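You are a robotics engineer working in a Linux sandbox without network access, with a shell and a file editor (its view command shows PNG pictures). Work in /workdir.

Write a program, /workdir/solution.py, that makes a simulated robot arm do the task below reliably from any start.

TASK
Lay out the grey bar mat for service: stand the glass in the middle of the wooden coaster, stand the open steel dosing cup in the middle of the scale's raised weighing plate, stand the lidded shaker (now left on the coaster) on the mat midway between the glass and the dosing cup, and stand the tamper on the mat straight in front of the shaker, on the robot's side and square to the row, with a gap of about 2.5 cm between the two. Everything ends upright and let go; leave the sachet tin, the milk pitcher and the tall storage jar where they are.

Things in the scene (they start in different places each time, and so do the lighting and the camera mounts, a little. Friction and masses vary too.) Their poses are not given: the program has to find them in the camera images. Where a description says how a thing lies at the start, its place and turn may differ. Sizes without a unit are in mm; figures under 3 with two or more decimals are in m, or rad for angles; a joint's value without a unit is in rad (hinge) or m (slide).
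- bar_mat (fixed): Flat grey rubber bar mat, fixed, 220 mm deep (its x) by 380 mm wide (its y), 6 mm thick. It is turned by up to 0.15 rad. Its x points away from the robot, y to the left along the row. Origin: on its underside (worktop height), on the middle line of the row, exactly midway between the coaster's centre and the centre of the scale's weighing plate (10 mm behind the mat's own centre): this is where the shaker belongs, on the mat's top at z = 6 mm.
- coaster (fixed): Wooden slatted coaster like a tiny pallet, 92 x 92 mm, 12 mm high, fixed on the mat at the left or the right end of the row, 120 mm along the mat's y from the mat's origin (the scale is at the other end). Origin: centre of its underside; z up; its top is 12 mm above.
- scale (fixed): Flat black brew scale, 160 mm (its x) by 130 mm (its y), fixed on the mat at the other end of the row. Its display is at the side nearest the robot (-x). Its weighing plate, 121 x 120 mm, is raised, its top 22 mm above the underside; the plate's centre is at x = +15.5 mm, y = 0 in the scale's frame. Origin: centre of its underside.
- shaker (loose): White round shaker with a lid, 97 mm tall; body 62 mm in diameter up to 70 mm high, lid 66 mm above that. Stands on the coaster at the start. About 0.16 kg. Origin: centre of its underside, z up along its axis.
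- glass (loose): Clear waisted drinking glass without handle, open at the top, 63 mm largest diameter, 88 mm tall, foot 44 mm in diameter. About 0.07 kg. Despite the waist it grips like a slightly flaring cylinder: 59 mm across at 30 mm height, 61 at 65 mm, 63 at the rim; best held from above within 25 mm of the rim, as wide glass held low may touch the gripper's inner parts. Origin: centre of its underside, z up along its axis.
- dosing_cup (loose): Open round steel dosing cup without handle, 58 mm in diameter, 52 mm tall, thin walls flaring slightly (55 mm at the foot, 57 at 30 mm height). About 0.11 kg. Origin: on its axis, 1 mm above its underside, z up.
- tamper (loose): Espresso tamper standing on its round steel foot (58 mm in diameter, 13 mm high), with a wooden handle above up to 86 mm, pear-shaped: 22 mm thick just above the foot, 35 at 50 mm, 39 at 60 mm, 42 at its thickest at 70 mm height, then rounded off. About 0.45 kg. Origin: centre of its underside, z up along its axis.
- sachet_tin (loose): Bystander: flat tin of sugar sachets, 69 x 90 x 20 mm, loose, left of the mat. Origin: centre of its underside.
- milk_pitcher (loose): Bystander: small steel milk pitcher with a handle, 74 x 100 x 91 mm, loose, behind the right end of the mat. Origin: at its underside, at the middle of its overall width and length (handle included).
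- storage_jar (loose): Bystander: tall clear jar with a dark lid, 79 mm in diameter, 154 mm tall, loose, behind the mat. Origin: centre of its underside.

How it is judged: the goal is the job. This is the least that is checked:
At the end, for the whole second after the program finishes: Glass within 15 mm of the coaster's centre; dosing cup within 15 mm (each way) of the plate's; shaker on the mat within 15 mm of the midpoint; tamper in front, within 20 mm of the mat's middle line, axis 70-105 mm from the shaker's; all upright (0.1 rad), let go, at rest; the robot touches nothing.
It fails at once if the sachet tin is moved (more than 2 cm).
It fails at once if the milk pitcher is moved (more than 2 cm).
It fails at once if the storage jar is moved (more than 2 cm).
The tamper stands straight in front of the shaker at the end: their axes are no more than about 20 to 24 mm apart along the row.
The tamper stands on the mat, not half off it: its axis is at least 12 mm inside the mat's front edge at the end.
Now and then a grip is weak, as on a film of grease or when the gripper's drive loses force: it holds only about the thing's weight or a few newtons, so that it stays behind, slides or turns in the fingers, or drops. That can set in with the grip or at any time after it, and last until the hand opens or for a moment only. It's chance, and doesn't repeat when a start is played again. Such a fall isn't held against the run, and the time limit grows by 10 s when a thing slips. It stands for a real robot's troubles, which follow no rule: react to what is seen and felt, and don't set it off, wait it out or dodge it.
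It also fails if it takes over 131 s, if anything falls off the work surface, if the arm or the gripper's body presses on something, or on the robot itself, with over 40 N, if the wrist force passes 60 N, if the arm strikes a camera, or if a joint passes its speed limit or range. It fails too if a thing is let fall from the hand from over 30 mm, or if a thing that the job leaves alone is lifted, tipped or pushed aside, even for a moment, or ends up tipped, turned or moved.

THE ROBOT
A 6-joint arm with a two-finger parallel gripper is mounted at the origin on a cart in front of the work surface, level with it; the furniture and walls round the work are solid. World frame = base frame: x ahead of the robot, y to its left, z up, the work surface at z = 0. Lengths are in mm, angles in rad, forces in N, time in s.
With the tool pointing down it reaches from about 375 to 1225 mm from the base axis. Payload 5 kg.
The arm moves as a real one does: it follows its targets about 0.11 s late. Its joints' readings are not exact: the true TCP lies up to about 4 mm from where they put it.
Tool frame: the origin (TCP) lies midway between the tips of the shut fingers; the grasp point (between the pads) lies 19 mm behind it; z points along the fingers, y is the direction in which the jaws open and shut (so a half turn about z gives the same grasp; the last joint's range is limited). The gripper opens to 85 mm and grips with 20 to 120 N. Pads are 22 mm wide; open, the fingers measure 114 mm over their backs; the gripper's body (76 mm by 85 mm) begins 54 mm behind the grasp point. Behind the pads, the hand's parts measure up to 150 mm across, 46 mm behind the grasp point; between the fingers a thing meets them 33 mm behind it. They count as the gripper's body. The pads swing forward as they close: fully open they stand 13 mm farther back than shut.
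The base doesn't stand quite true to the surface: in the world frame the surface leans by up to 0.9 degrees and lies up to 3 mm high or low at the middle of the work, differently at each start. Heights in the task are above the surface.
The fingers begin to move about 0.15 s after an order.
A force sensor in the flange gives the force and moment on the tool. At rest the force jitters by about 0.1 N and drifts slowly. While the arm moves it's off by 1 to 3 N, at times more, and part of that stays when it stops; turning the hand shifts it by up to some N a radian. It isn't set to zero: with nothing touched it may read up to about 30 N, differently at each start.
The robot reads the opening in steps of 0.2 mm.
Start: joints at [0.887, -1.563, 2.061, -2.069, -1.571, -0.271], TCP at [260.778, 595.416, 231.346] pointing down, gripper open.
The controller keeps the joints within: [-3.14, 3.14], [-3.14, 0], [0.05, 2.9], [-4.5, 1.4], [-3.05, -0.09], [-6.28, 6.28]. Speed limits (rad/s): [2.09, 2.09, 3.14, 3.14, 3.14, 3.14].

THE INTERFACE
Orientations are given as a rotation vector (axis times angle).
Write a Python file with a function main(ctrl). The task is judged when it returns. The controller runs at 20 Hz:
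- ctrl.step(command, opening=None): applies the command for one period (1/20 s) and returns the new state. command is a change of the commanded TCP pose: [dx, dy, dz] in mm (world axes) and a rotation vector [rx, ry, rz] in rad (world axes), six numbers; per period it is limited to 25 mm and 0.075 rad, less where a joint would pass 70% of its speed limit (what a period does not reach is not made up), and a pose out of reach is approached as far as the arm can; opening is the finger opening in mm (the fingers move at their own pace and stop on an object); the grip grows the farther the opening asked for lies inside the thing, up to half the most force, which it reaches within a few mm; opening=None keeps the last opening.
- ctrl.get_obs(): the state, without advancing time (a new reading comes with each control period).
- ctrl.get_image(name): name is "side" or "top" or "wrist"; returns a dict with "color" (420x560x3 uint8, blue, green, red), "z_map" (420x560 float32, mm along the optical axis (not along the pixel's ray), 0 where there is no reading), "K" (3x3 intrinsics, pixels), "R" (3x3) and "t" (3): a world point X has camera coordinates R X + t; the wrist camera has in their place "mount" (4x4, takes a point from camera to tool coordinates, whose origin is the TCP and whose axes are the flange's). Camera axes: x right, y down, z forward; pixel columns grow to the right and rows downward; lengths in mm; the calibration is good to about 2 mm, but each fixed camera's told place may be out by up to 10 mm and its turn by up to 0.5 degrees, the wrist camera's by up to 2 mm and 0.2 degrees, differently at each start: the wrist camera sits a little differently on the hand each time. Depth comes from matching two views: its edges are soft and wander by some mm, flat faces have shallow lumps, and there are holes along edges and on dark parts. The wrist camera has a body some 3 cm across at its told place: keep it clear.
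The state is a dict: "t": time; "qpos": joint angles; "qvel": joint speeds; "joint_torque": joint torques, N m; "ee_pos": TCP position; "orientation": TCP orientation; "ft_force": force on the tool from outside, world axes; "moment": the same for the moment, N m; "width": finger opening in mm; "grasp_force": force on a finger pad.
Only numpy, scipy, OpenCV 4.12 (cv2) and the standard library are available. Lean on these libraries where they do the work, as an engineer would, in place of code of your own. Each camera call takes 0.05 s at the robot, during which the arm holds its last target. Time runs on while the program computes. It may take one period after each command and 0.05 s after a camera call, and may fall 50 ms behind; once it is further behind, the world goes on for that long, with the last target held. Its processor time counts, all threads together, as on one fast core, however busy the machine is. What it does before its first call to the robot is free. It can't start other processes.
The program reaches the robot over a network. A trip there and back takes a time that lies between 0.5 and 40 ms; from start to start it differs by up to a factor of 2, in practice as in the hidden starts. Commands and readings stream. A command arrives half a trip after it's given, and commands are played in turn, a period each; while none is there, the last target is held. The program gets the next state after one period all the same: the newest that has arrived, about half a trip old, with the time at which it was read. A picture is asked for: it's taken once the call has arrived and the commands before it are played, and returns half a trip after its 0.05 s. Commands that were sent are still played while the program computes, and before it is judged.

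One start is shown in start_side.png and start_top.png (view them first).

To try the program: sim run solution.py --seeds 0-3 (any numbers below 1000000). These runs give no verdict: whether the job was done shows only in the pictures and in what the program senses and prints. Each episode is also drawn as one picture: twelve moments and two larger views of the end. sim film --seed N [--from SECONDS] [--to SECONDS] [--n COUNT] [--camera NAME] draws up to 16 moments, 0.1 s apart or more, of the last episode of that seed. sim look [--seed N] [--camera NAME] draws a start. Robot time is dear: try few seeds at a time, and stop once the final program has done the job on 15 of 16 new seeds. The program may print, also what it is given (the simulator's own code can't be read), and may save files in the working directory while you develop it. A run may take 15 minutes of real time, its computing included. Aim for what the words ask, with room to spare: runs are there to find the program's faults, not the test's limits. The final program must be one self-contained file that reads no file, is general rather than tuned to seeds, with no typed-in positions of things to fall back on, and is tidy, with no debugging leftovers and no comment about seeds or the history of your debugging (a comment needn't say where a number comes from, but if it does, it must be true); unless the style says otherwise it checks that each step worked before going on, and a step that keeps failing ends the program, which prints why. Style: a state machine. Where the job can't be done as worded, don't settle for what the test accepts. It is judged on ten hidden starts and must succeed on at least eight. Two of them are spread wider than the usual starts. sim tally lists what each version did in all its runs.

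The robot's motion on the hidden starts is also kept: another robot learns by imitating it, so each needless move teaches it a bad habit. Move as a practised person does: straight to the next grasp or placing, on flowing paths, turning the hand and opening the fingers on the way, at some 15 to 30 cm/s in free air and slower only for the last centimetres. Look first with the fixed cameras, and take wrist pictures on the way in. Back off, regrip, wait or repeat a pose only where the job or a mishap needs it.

View /workdir/start_side.png

View /workdir/start_top.png

```bash
cd /workdir; ls -la; sim --help; sim run --help; sim look --help; sim film --help; nproc; python3 -V
```

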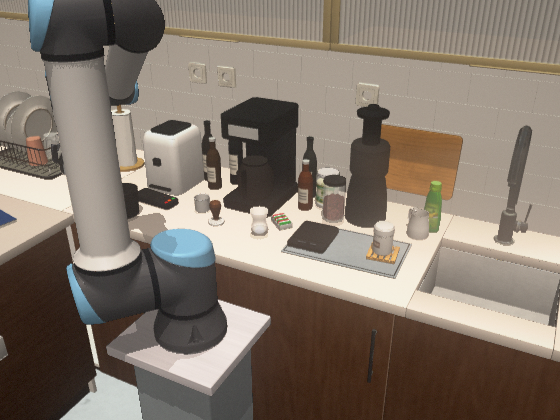

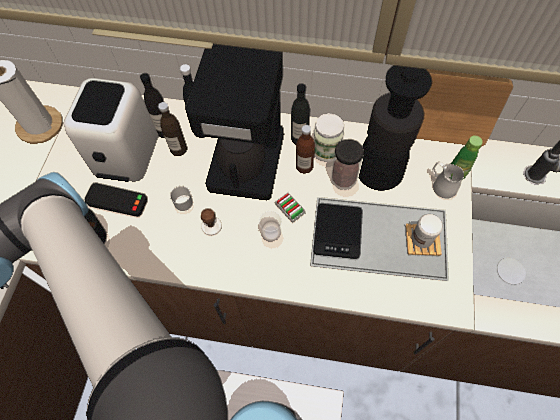

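```text
total 776
drwxr-xr-x  3 agent agent   4096 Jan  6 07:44 .
drwxr-xr-x 23 root  root    4096 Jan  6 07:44 ..
drwxr-xr-x  2 agent agent   4096 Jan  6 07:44 pics
-rw-r--r--  1 agent agent 356946 Jan  1  1970 start_side.png
-rw-r--r--  1 agent agent 418448 Jan  1  1970 start_top.png
usage: sim [-h] {run,look,film,tally} ...

positional arguments:
  {run,look,film,tally}

options:
  -h, --help            show this help message and exit
usage: sim run [-h] [--seeds SEEDS] [--film] program

positional arguments:
  program

options:
  -h, --help     show this help message and exit
  --seeds SEEDS
  --film
usage: sim look [-h] [--seed SEED] [--camera CAMERA]

options:
  -h, --help       show this help message and exit
  --seed SEED
  --camera CAMERA
usage: sim film [-h] [--seed SEED] [--from START] [--to STOP] [--n N]
                [--camera CAMERA]

options:
  -h, --help       show this help message and exit
  --seed SEED
  --from START
  --to STOP
  --n N
  --camera CAMERA
4
Python 3.13.15
```

```bash
cd /workdir; mkdir -p d; cat > cap.py <<'E'
import pickle, numpy as np, time, os
def main(ctrl):
    o=ctrl.get_obs(); print(o)
    d={n:ctrl.get_image(n) for n in ("top","side","wrist")}
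    d['obs']=o
    n=len(os.listdir('d'))
    pickle.dump(d,open('d/s_%d.pkl'%int(abs(d['top']['t'][0])*1000),'wb'))
    print(int(abs(d['top']['t'][0])*1000))
    for k in ('top','side','wrist'):
        print(k,{a:np.round(b,3).tolist() for a,b in d[k].items() if a not in('color','z_map')})
E
sim run cap.py --seeds 0-5; ls d pics
```

```text
seed 0: ran (1.47 s)
  peaks (forces smoothed over 0.04 s; joint_speed as a share of its limit): {'wrist_N': 0.03, 'joint_speed': 0.0}
  printed:
    {'t': 0.0, 'qpos': array([ 0.88699804, -1.56330088,  2.06120383, -2.06879937, -1.57079923,
           -0.27100517]), 'qvel': array([ 1.95067364e-03, -1.07822071e-03, -4.33116518e-03, -1.22504454e-03,
           -4.54958114e-03,  6.57408181e-05]), 'joint_torque': array([-1.66299112e-02, -4.25688558e+01, -4.12392363e+01, -4.11932638e+00,
           -1.12022960e-02,  9.06626005e-03]), 'ee_pos': array([260.77717484, 595.41416125, 231.34424101]), 'orientation': array([-2.62951943e+00, -1.71902842e+00, -1.51204718e-04]), 'ft_force': array([  6.55478923,  12.33183172, -20.63881891]), 'moment': array([ 0.29443779, -0.38044584, -0.1332002 ]), 'grasp_force': 0.0, 'width': 85.47}
    47480
    top {'K': [[468.378, 0.0, 289.297], [0.0, 468.378, 212.75], [0.0, 0.0, 1.0]], 'R': [[0.176, -0.984, -0.006], [-0.883, -0.155, -0.443], [0.435, 0.084, -0.897]], 't': [-47.48, 558.907, 1093.743]}
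    side {'K': [[562.477, 0.0, 282.532], [0.0, 562.477, 218.349], [0.0, 0.0, 1.0]], 'R': [[0.454, -0.89, -0.031], [-0.428, -0.188, -0.884], [0.781, 0.415, -0.466]], 't': [-228.77, 286.996, 1482.544]}
    wrist {'K': [[302.563, 0.0, 284.973], [0.0, 302.563, 205.366], [0.0, 0.0, 1.0]], 'mount': [[0.001, -0.953, -0.303, 76.861], [1.0, 0.001, -0.001, 5.861], [0.001, -0.303, 0.953, -142.586], [0.0, 0.0, 0.0, 1.0]]}
seed 1: ran (1.49 s)
  peaks (forces smoothed over 0.04 s; joint_speed as a share of its limit): {'wrist_N': 0.04, 'joint_speed': 0.0}
  printed:
    {'t': 0.0, 'qpos': array([ 0.88700042, -1.56329865,  2.06120025, -2.0688018 , -1.57079877,
           -0.2709987 ]), 'qvel': array([-7.78559890e-04,  6.93573105e-04, -3.18315812e-03, -2.75687357e-05,
            4.12460221e-03,  3.39943019e-03]), 'joint_torque': array([-6.62256987e-01, -4.14958702e+01, -4.15587024e+01, -4.14592927e+00,
            6.43571816e-03,  2.11850136e-02]), 'ee_pos': array([260.7774438 , 595.41706488, 231.34536374]), 'orientation': array([-2.62952161e+00, -1.71902217e+00, -1.56651385e-04]), 'ft_force': array([  1.76279407, -11.94628676,  -5.32712473]), 'moment': array([-0.12393307,  0.05187136, -0.14848906]), 'grasp_force': 0.0, 'width': 85.47}
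    35126
    top {'K': [[468.378, 0.0, 289.297], [0.0, 468.378, 212.75], [0.0, 0.0, 1.0]], 'R': [[0.149, -0.989, -0.016], [-0.903, -0.13, -0.41], [0.403, 0.075, -0.912]], 't': [-35.127, 527.85, 1106.541]}
    side {'K': [[562.477, 0.0, 282.532], [0.0, 562.477, 218.349], [0.0, 0.0, 1.0]], 'R': [[0.455, -0.891, -0.013], [-0.449, -0.216, -0.867], [0.769, 0.4, -0.498]], 't': [-246.061, 285.076, 1485.169]}
    wrist {'K': [[302.563, 0.0, 284.973], [0.0, 302.563, 205.366], [0.0, 0.0, 1.0]], 'mount': [[0.001, -0.953, -0.303, 76.861], [1.0, 0.001, -0.001, 5.86], [0.001, -0.303, 0.953, -142.587], [0.0, 0.0, 0.0, 1.0]]}
seed 2: ran (1.5 s)
  peaks (forces smoothed over 0.04 s; joint_speed as a share of its limit): {'wrist_N': 0.03, 'joint_speed': 0.0}
  printed:
    {'t': 0.0, 'qpos': array([ 0.8870036 , -1.56329864,  2.0612018 , -2.06879964, -1.57080131,
           -0.27099689]), 'qvel': array([-0.00112925, -0.00158102,  0.00211339,  0.00157734,  0.00246208,
           -0.00300182]), 'joint_torque': array([ 1.39035893e-01, -4.28753510e+01, -4.11602900e+01, -4.11254534e+00,
           -7.07752944e-03, -1.62603874e-02]), 'ee_pos': array([260.77517616, 595.41626643, 231.34413429]), 'orientation': array([-2.62952341e+00, -1.71902591e+00, -1.52286512e-04]), 'ft_force': array([ -0.49246701,  -4.39607182, -17.76223846]), 'moment': array([ 0.16787162,  0.23496456, -0.06197413]), 'grasp_force': 0.0, 'width': 85.47}
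    42055
    top {'K': [[468.378, 0.0, 289.297], [0.0, 468.378, 212.75], [0.0, 0.0, 1.0]], 'R': [[0.157, -0.987, -0.025], [-0.889, -0.13, -0.439], [0.431, 0.091, -0.898]], 't': [-42.056, 545.423, 1124.298]}
    side {'K': [[562.477, 0.0, 282.532], [0.0, 562.477, 218.349], [0.0, 0.0, 1.0]], 'R': [[0.469, -0.883, -0.029], [-0.413, -0.191, -0.89], [0.78, 0.43, -0.454]], 't': [-220.887, 321.376, 1470.042]}
    wrist {'K': [[302.563, 0.0, 284.973], [0.0, 302.563, 205.366], [0.0, 0.0, 1.0]], 'mount': [[0.001, -0.953, -0.303, 76.86], [1.0, 0.001, -0.001, 5.862], [0.001, -0.303, 0.953, -142.588], [0.0, 0.0, 0.0, 1.0]]}
seed 3: ran (1.47 s)
  peaks (forces smoothed over 0.04 s; joint_speed as a share of its limit): {'wrist_N': 0.03, 'joint_speed': 0.0}
  printed:
    {'t': 0.0, 'qpos': array([ 0.88700143, -1.56329904,  2.06119944, -2.0687998 , -1.57079547,
           -0.27099999]), 'qvel': array([-0.00176565,  0.00203144,  0.00014314,  0.00214306, -0.00061224,
           -0.00213785]), 'joint_torque': array([ 7.83273791e-01, -4.31275470e+01, -4.10975465e+01, -4.08079382e+00,
            3.08739728e-02, -3.24539983e-03]), 'ee_pos': array([260.77601291, 595.41781804, 231.3458742 ]), 'orientation': array([-2.62951722e+00, -1.71902360e+00, -1.53883650e-04]), 'ft_force': array([5.8784561 , 0.11359919, 0.81702562]), 'moment': array([ 0.0024154 , -0.07844991, -0.03544239]), 'grasp_force': 0.0, 'width': 85.47}
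    63080
    top {'K': [[468.378, 0.0, 289.297], [0.0, 468.378, 212.75], [0.0, 0.0, 1.0]], 'R': [[0.19, -0.982, -0.002], [-0.882, -0.17, -0.44], [0.432, 0.085, -0.898]], 't': [-63.081, 538.005, 1110.952]}
    side {'K': [[562.477, 0.0, 282.532], [0.0, 562.477, 218.349], [0.0, 0.0, 1.0]], 'R': [[0.482, -0.876, 0.036], [-0.388, -0.249, -0.887], [0.786, 0.414, -0.46]], 't': [-242.474, 268.132, 1485.584]}
    wrist {'K': [[302.563, 0.0, 284.973], [0.0, 302.563, 205.366], [0.0, 0.0, 1.0]], 'mount': [[0.001, -0.953, -0.303, 76.86], [1.0, 0.001, -0.001, 5.861], [0.001, -0.303, 0.953, -142.587], [0.0, 0.0, 0.0, 1.0]]}
seed 4: ran (1.47 s)
  peaks (forces smoothed over 0.04 s; joint_speed as a share of its limit): {'wrist_N': 0.03, 'joint_speed': 0.0}
  printed:
    {'t': 0.0, 'qpos': array([ 0.88700092, -1.56329861,  2.06120122, -2.06879803, -1.57079823,
           -0.27100027]), 'qvel': array([-0.00053421,  0.00082064, -0.00179614, -0.00102251, -0.00228137,
            0.00098374]), 'joint_torque': array([-4.74871311e-01, -4.15999704e+01, -4.15581334e+01, -4.13946917e+00,
           -2.87200006e-02, -1.23560938e-02]), 'ee_pos': array([260.77599066, 595.41602688, 231.34428275]), 'orientation': array([-2.62952062e+00, -1.71902540e+00, -1.49237841e-04]), 'ft_force': array([-14.78578913,  -1.36149474,  -4.40071965]), 'moment': array([ 0.00912858,  0.45870382, -0.16333866]), 'grasp_force': 0.0, 'width': 85.47}
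    38416
    top {'K': [[468.378, 0.0, 289.297], [0.0, 468.378, 212.75], [0.0, 0.0, 1.0]], 'R': [[0.127, -0.992, -0.012], [-0.895, -0.109, -0.433], [0.428, 0.066, -0.901]], 't': [-38.417, 554.375, 1088.997]}
    side {'K': [[562.477, 0.0, 282.532], [0.0, 562.477, 218.349], [0.0, 0.0, 1.0]], 'R': [[0.468, -0.884, 0.015], [-0.418, -0.236, -0.877], [0.779, 0.404, -0.48]], 't': [-248.369, 302.784, 1489.387]}
    wrist {'K': [[302.563, 0.0, 284.973], [0.0, 302.563, 205.366], [0.0, 0.0, 1.0]], 'mount': [[0.001, -0.953, -0.303, 76.861], [1.0, 0.001, -0.001, 5.86], [0.001, -0.303, 0.953, -142.587], [0.0, 0.0, 0.0, 1.0]]}
seed 5: ran (1.5 s)
  peaks (forces smoothed over 0.04 s; joint_speed as a share of its limit): {'wrist_N': 0.02, 'joint_speed': 0.0}
  printed:
    {'t': 0.0, 'qpos': array([ 0.88700155, -1.56330116,  2.06120045, -2.06880351, -1.57079783,
           -0.27100319]), 'qvel': array([ 0.00122268,  0.00420842, -0.00173022, -0.00330328,  0.00168496,
           -0.00047326]), 'joint_torque': array([-1.78891556e-02, -4.29382165e+01, -4.11881286e+01, -4.09323321e+00,
           -4.13376375e-02,  1.05343696e-02]), 'ee_pos': array([260.77672023, 595.41773001, 231.34701694]), 'orientation': array([-2.62951501e+00, -1.71902842e+00, -1.62214940e-04]), 'ft_force': array([  2.71107514, -14.46436671,  -2.86830799]), 'moment': array([-0.86928175, -0.28336651,  0.60116679]), 'grasp_force': 0.0, 'width': 85.47}
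    43163
    top {'K': [[468.378, 0.0, 289.297], [0.0, 468.378, 212.75], [0.0, 0.0, 1.0]], 'R': [[0.148, -0.989, -0.02], [-0.886, -0.123, -0.447], [0.44, 0.084, -0.894]], 't': [-43.163, 547.131, 1116.392]}
    side {'K': [[562.477, 0.0, 282.532], [0.0, 562.477, 218.349], [0.0, 0.0, 1.0]], 'R': [[0.479, -0.877, -0.033], [-0.422, -0.198, -0.885], [0.769, 0.438, -0.465]], 't': [-215.492, 297.725, 1474.216]}
    wrist {'K': [[302.563, 0.0, 284.973], [0.0, 302.563, 205.366], [0.0, 0.0, 1.0]], 'mount': [[0.001, -0.953, -0.303, 76.86], [1.0, 0.001, -0.001, 5.862], [0.001, -0.303, 0.953, -142.588], [0.0, 0.0, 0.0, 1.0]]}
6 run
d:
s_35126.pkl
s_38416.pkl
s_42055.pkl
s_43163.pkl
s_47480.pkl
s_63080.pkl

pics:
```

```bash
cd /workdir; cat > v.py <<'E'
import pickle,numpy as np,cv2,glob
def cloud(im):
    K=im['K'];z=im['z_map'];v,u=np.mgrid[:420,:560]
    P=np.stack([(u-K[0,2])/K[0,0]*z,(v-K[1,2])/K[1,1]*z,z],-1)
    return (P-im['t'])@im['R']
if __name__=='__main__':
  rows=[]
  for f in sorted(glob.glob('d/s_*.pkl')):
    d=pickle.load(open(f,'rb'));im=d['top']
    P=cloud(im);z=P[...,2]
    h=cv2.applyColorMap(np.clip((z+10)/130*255,0,255).astype(np.uint8),cv2.COLORMAP_TURBO);h[im['z_map']==0]=0
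    r=np.hstack([im['color'][120:310,110:500],h[120:310,110:500]])
    rows.append(cv2.resize(r,None,fx=2.4,fy=2.4,interpolation=cv2.INTER_CUBIC))
  cv2.imwrite('a.png',np.vstack(rows[:3]));cv2.imwrite('b.png',np.vstack(rows[3:]))
E
python3 v.py
```

View /workdir/a.png

View /workdir/b.png

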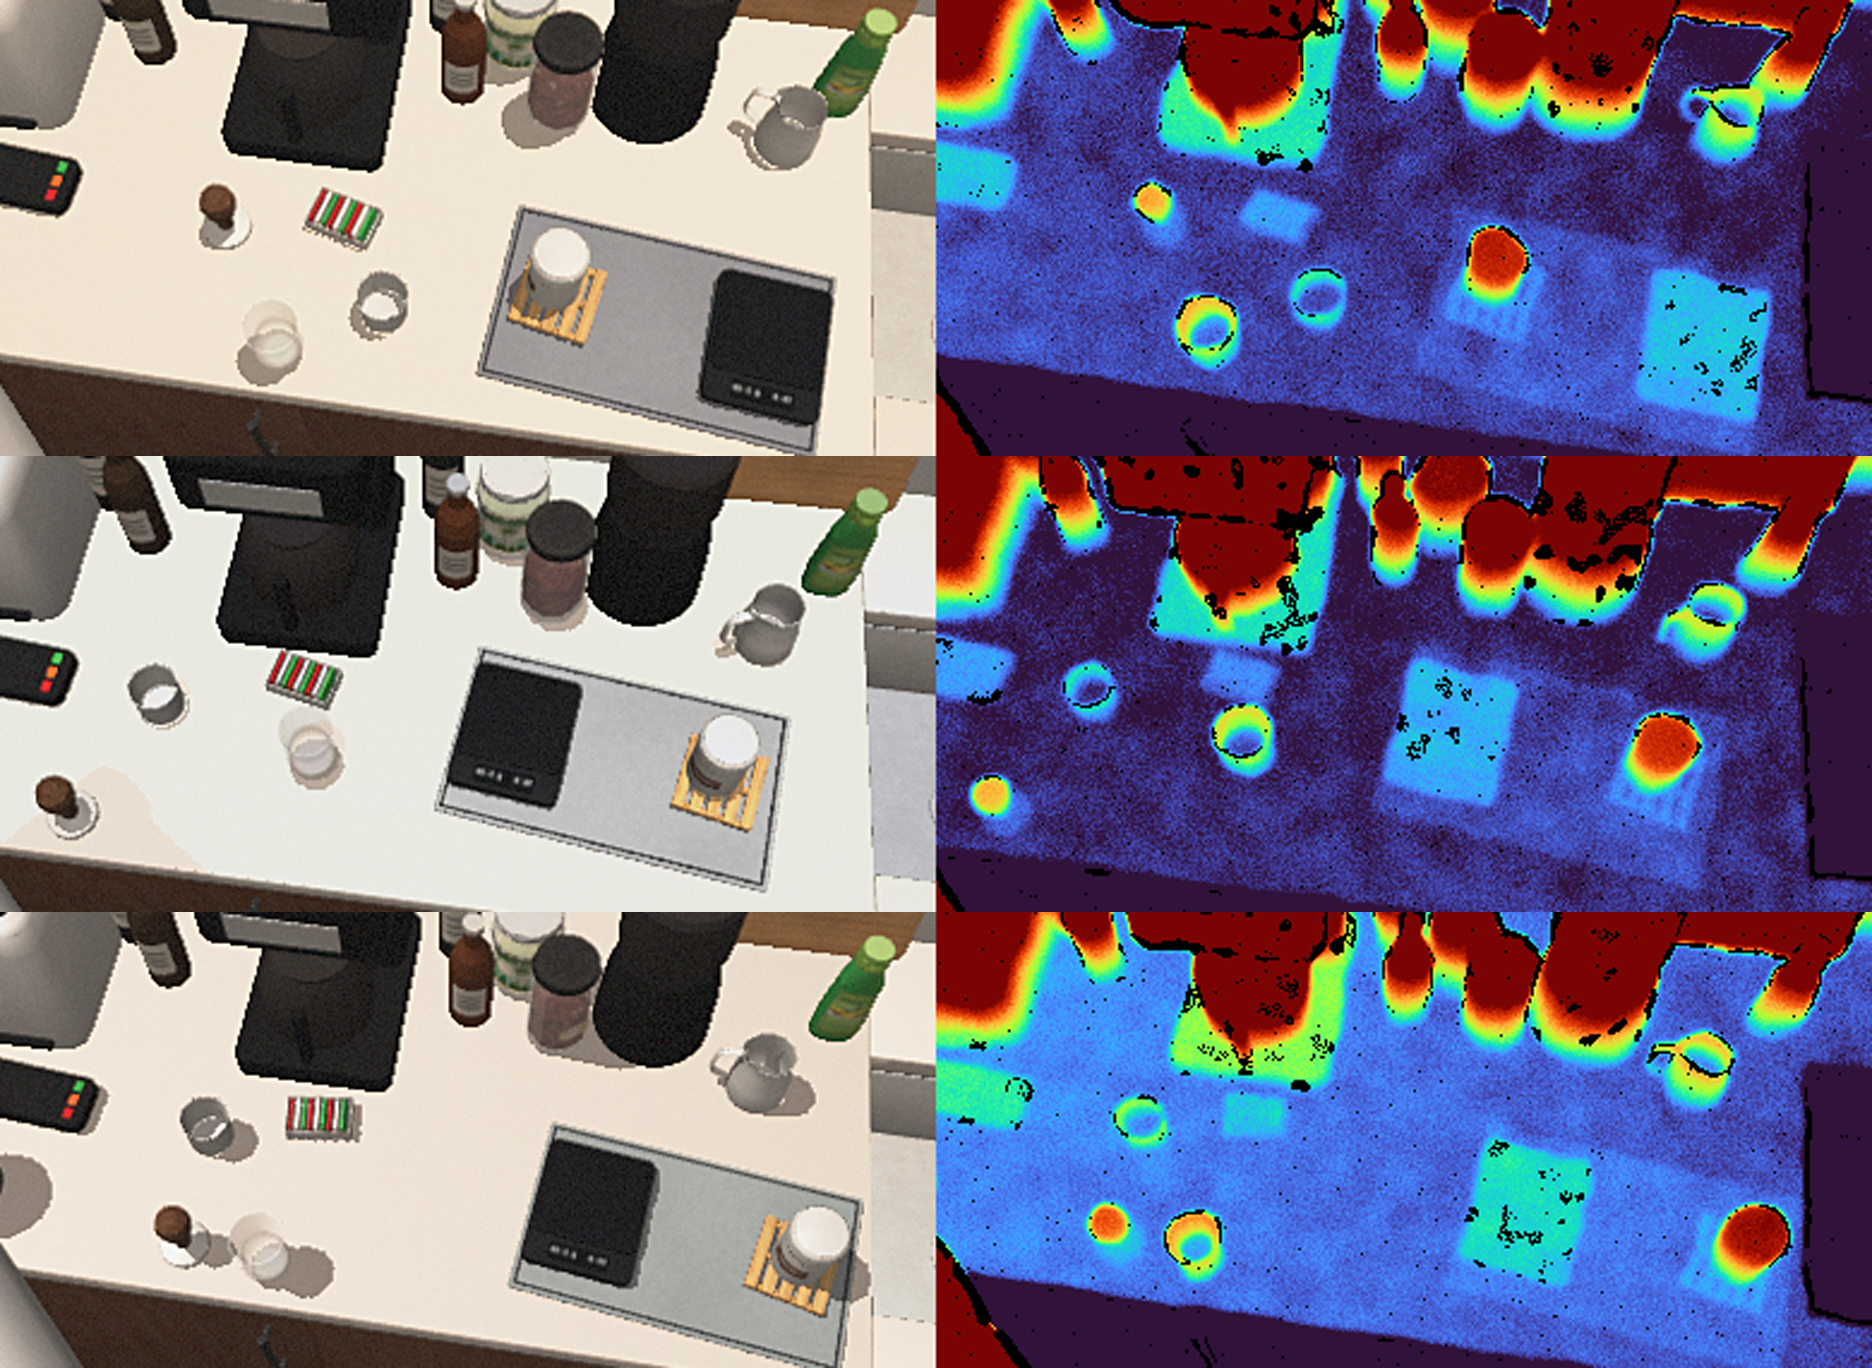

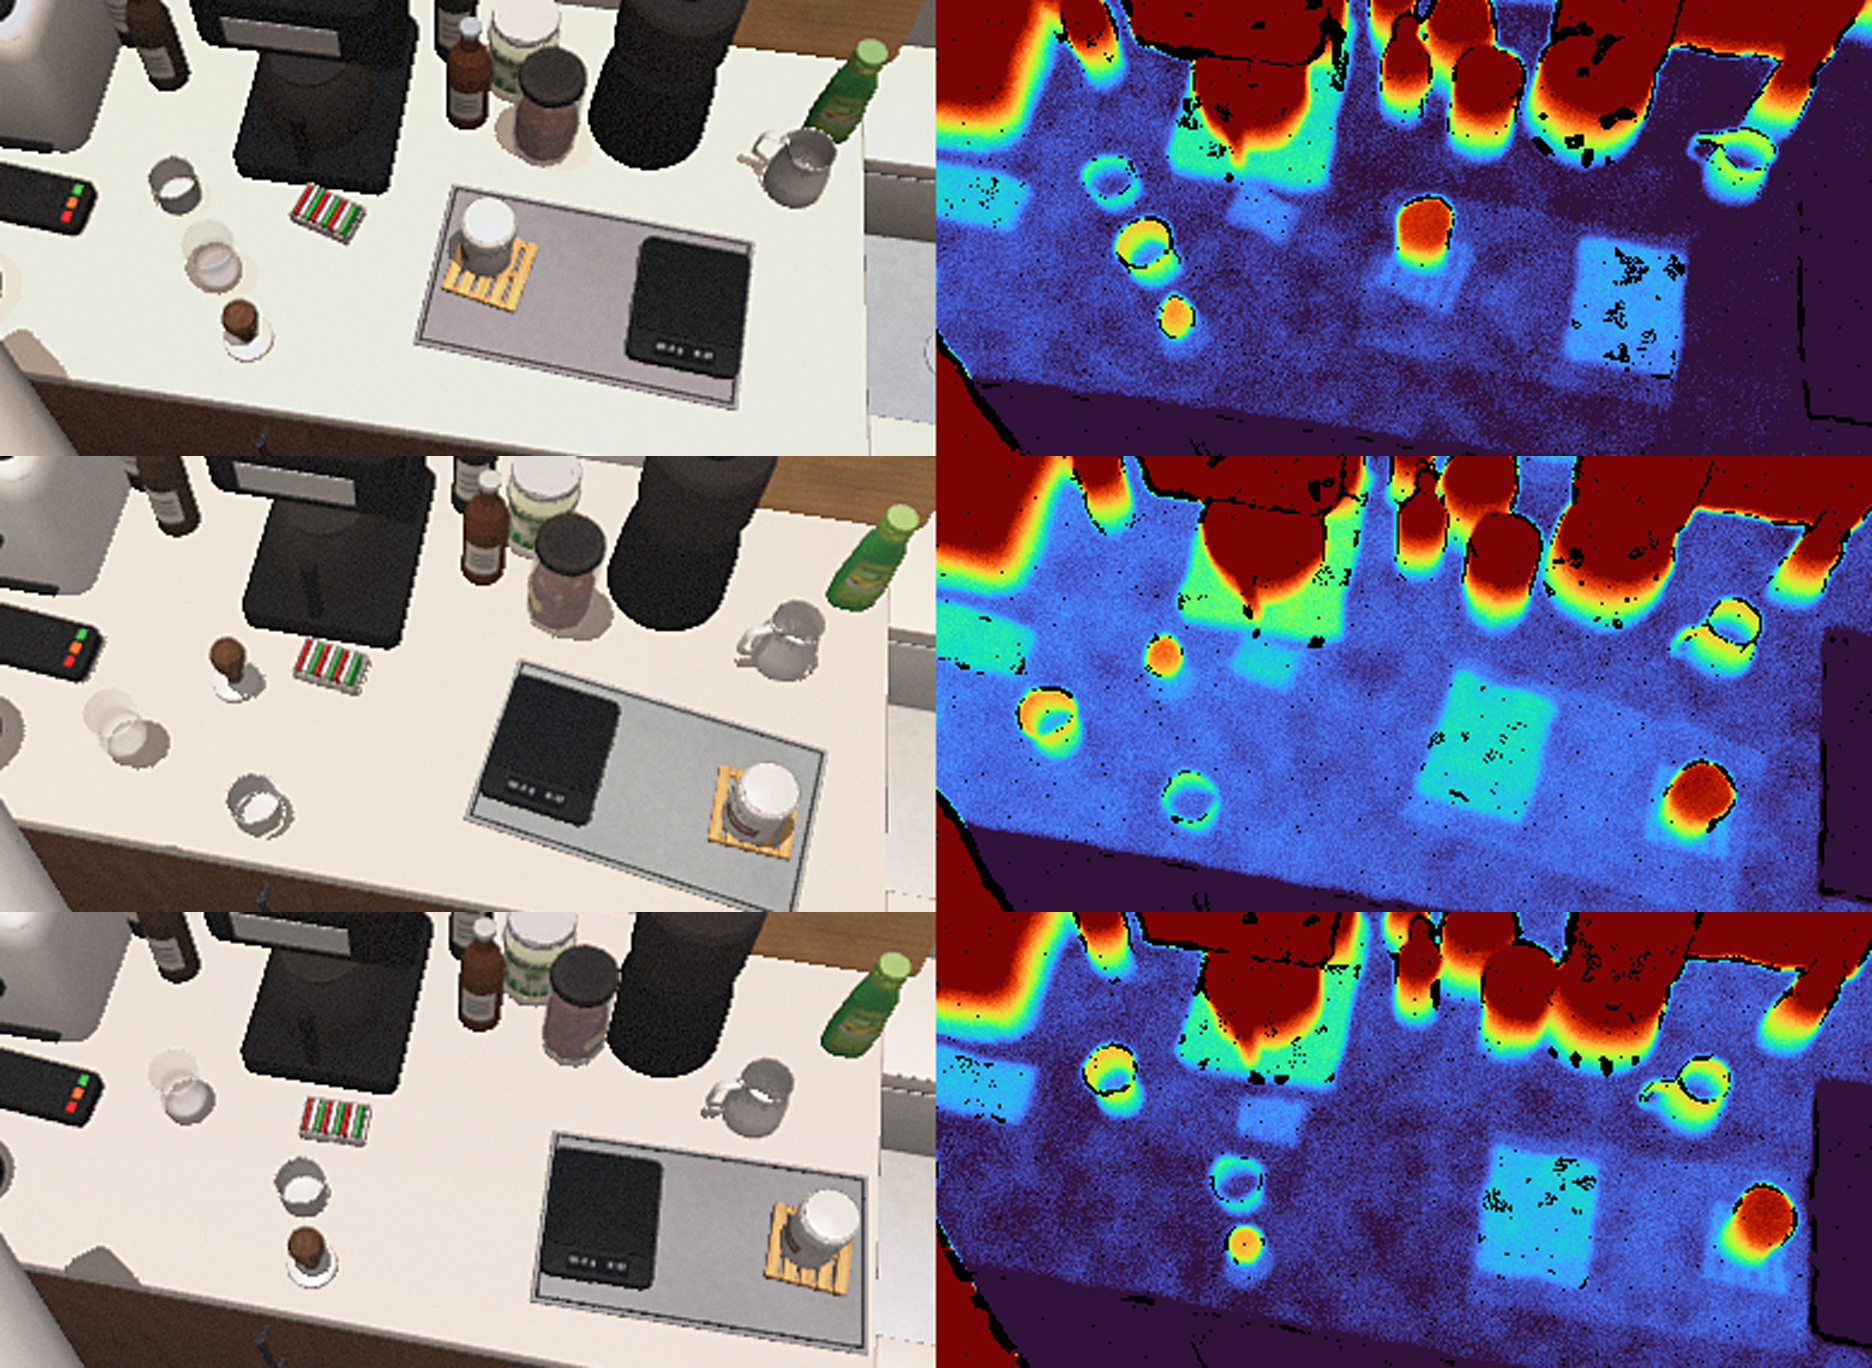

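```bash
cd /workdir; cat > v2.py <<'E'
from v import *
import matplotlib
E
python3 -c "import matplotlib; print(1)"; cat > v2.py <<'E'
from v import *
rows=[]
for f in sorted(glob.glob('d/s_*.pkl'))[:2]:
    d=pickle.load(open(f,'rb'))
    H=np.full((700,1700),-50.)
    for c in('top','side'):
        im=d[c];P=cloud(im)[im['z_map']>0]
        i=((1050-P[:,0])).astype(int);j=((1000-P[:,1])).astype(int)
        k=(i>=0)&(i<700)&(j>=0)&(j<1700)
        np.maximum.at(H,(i[k],j[k]),P[k,2])
    H=cv2.dilate(H,np.ones((3,3)))
    h=cv2.applyColorMap(np.clip((H+10)/410*255,0,255).astype(np.uint8),cv2.COLORMAP_TURBO);h[H<-40]=0
    for x in range(400,1050,100):
        cv2.line(h,(0,1050-x),(1700,1050-x),(128,128,128));cv2.putText(h,str(x),(0,1050-x),0,.5,(255,255,255))
    for y in range(-600,1000,100):
        cv2.line(h,(1000-y,0),(1000-y,700),(128,128,128));cv2.putText(h,str(y),(1000-y,690),0,.5,(255,255,255))
    rows.append(h)
    print(-d['top']['R'].T@d['top']['t'],-d['side']['R'].T@d['side']['t'])
cv2.imwrite('a.png',np.vstack(rows))
im=d['wrist'];cv2.imwrite('b.png',np.hstack([im['color'],cv2.applyColorMap(np.clip(im['z_map']/2,0,255).astype(np.uint8),cv2.COLORMAP_TURBO)]))
E
python3 v2.py
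```

View /workdir/a.png

View /workdir/b.png

```text
[  36.00847133  -49.42743305 1224.97053895] [-902.30520587 -751.66043577  984.06906043]
[  34.56891055  -49.58481691 1221.09283378] [-916.98376531 -749.98781125  984.02160131]
Traceback (most recent call last):
  File "<string>", line 1, in <module>
    import matplotlib; print(1)
    ^^^^^^^^^^^^^^^^^
ModuleNotFoundError: No module named 'matplotlib'
```

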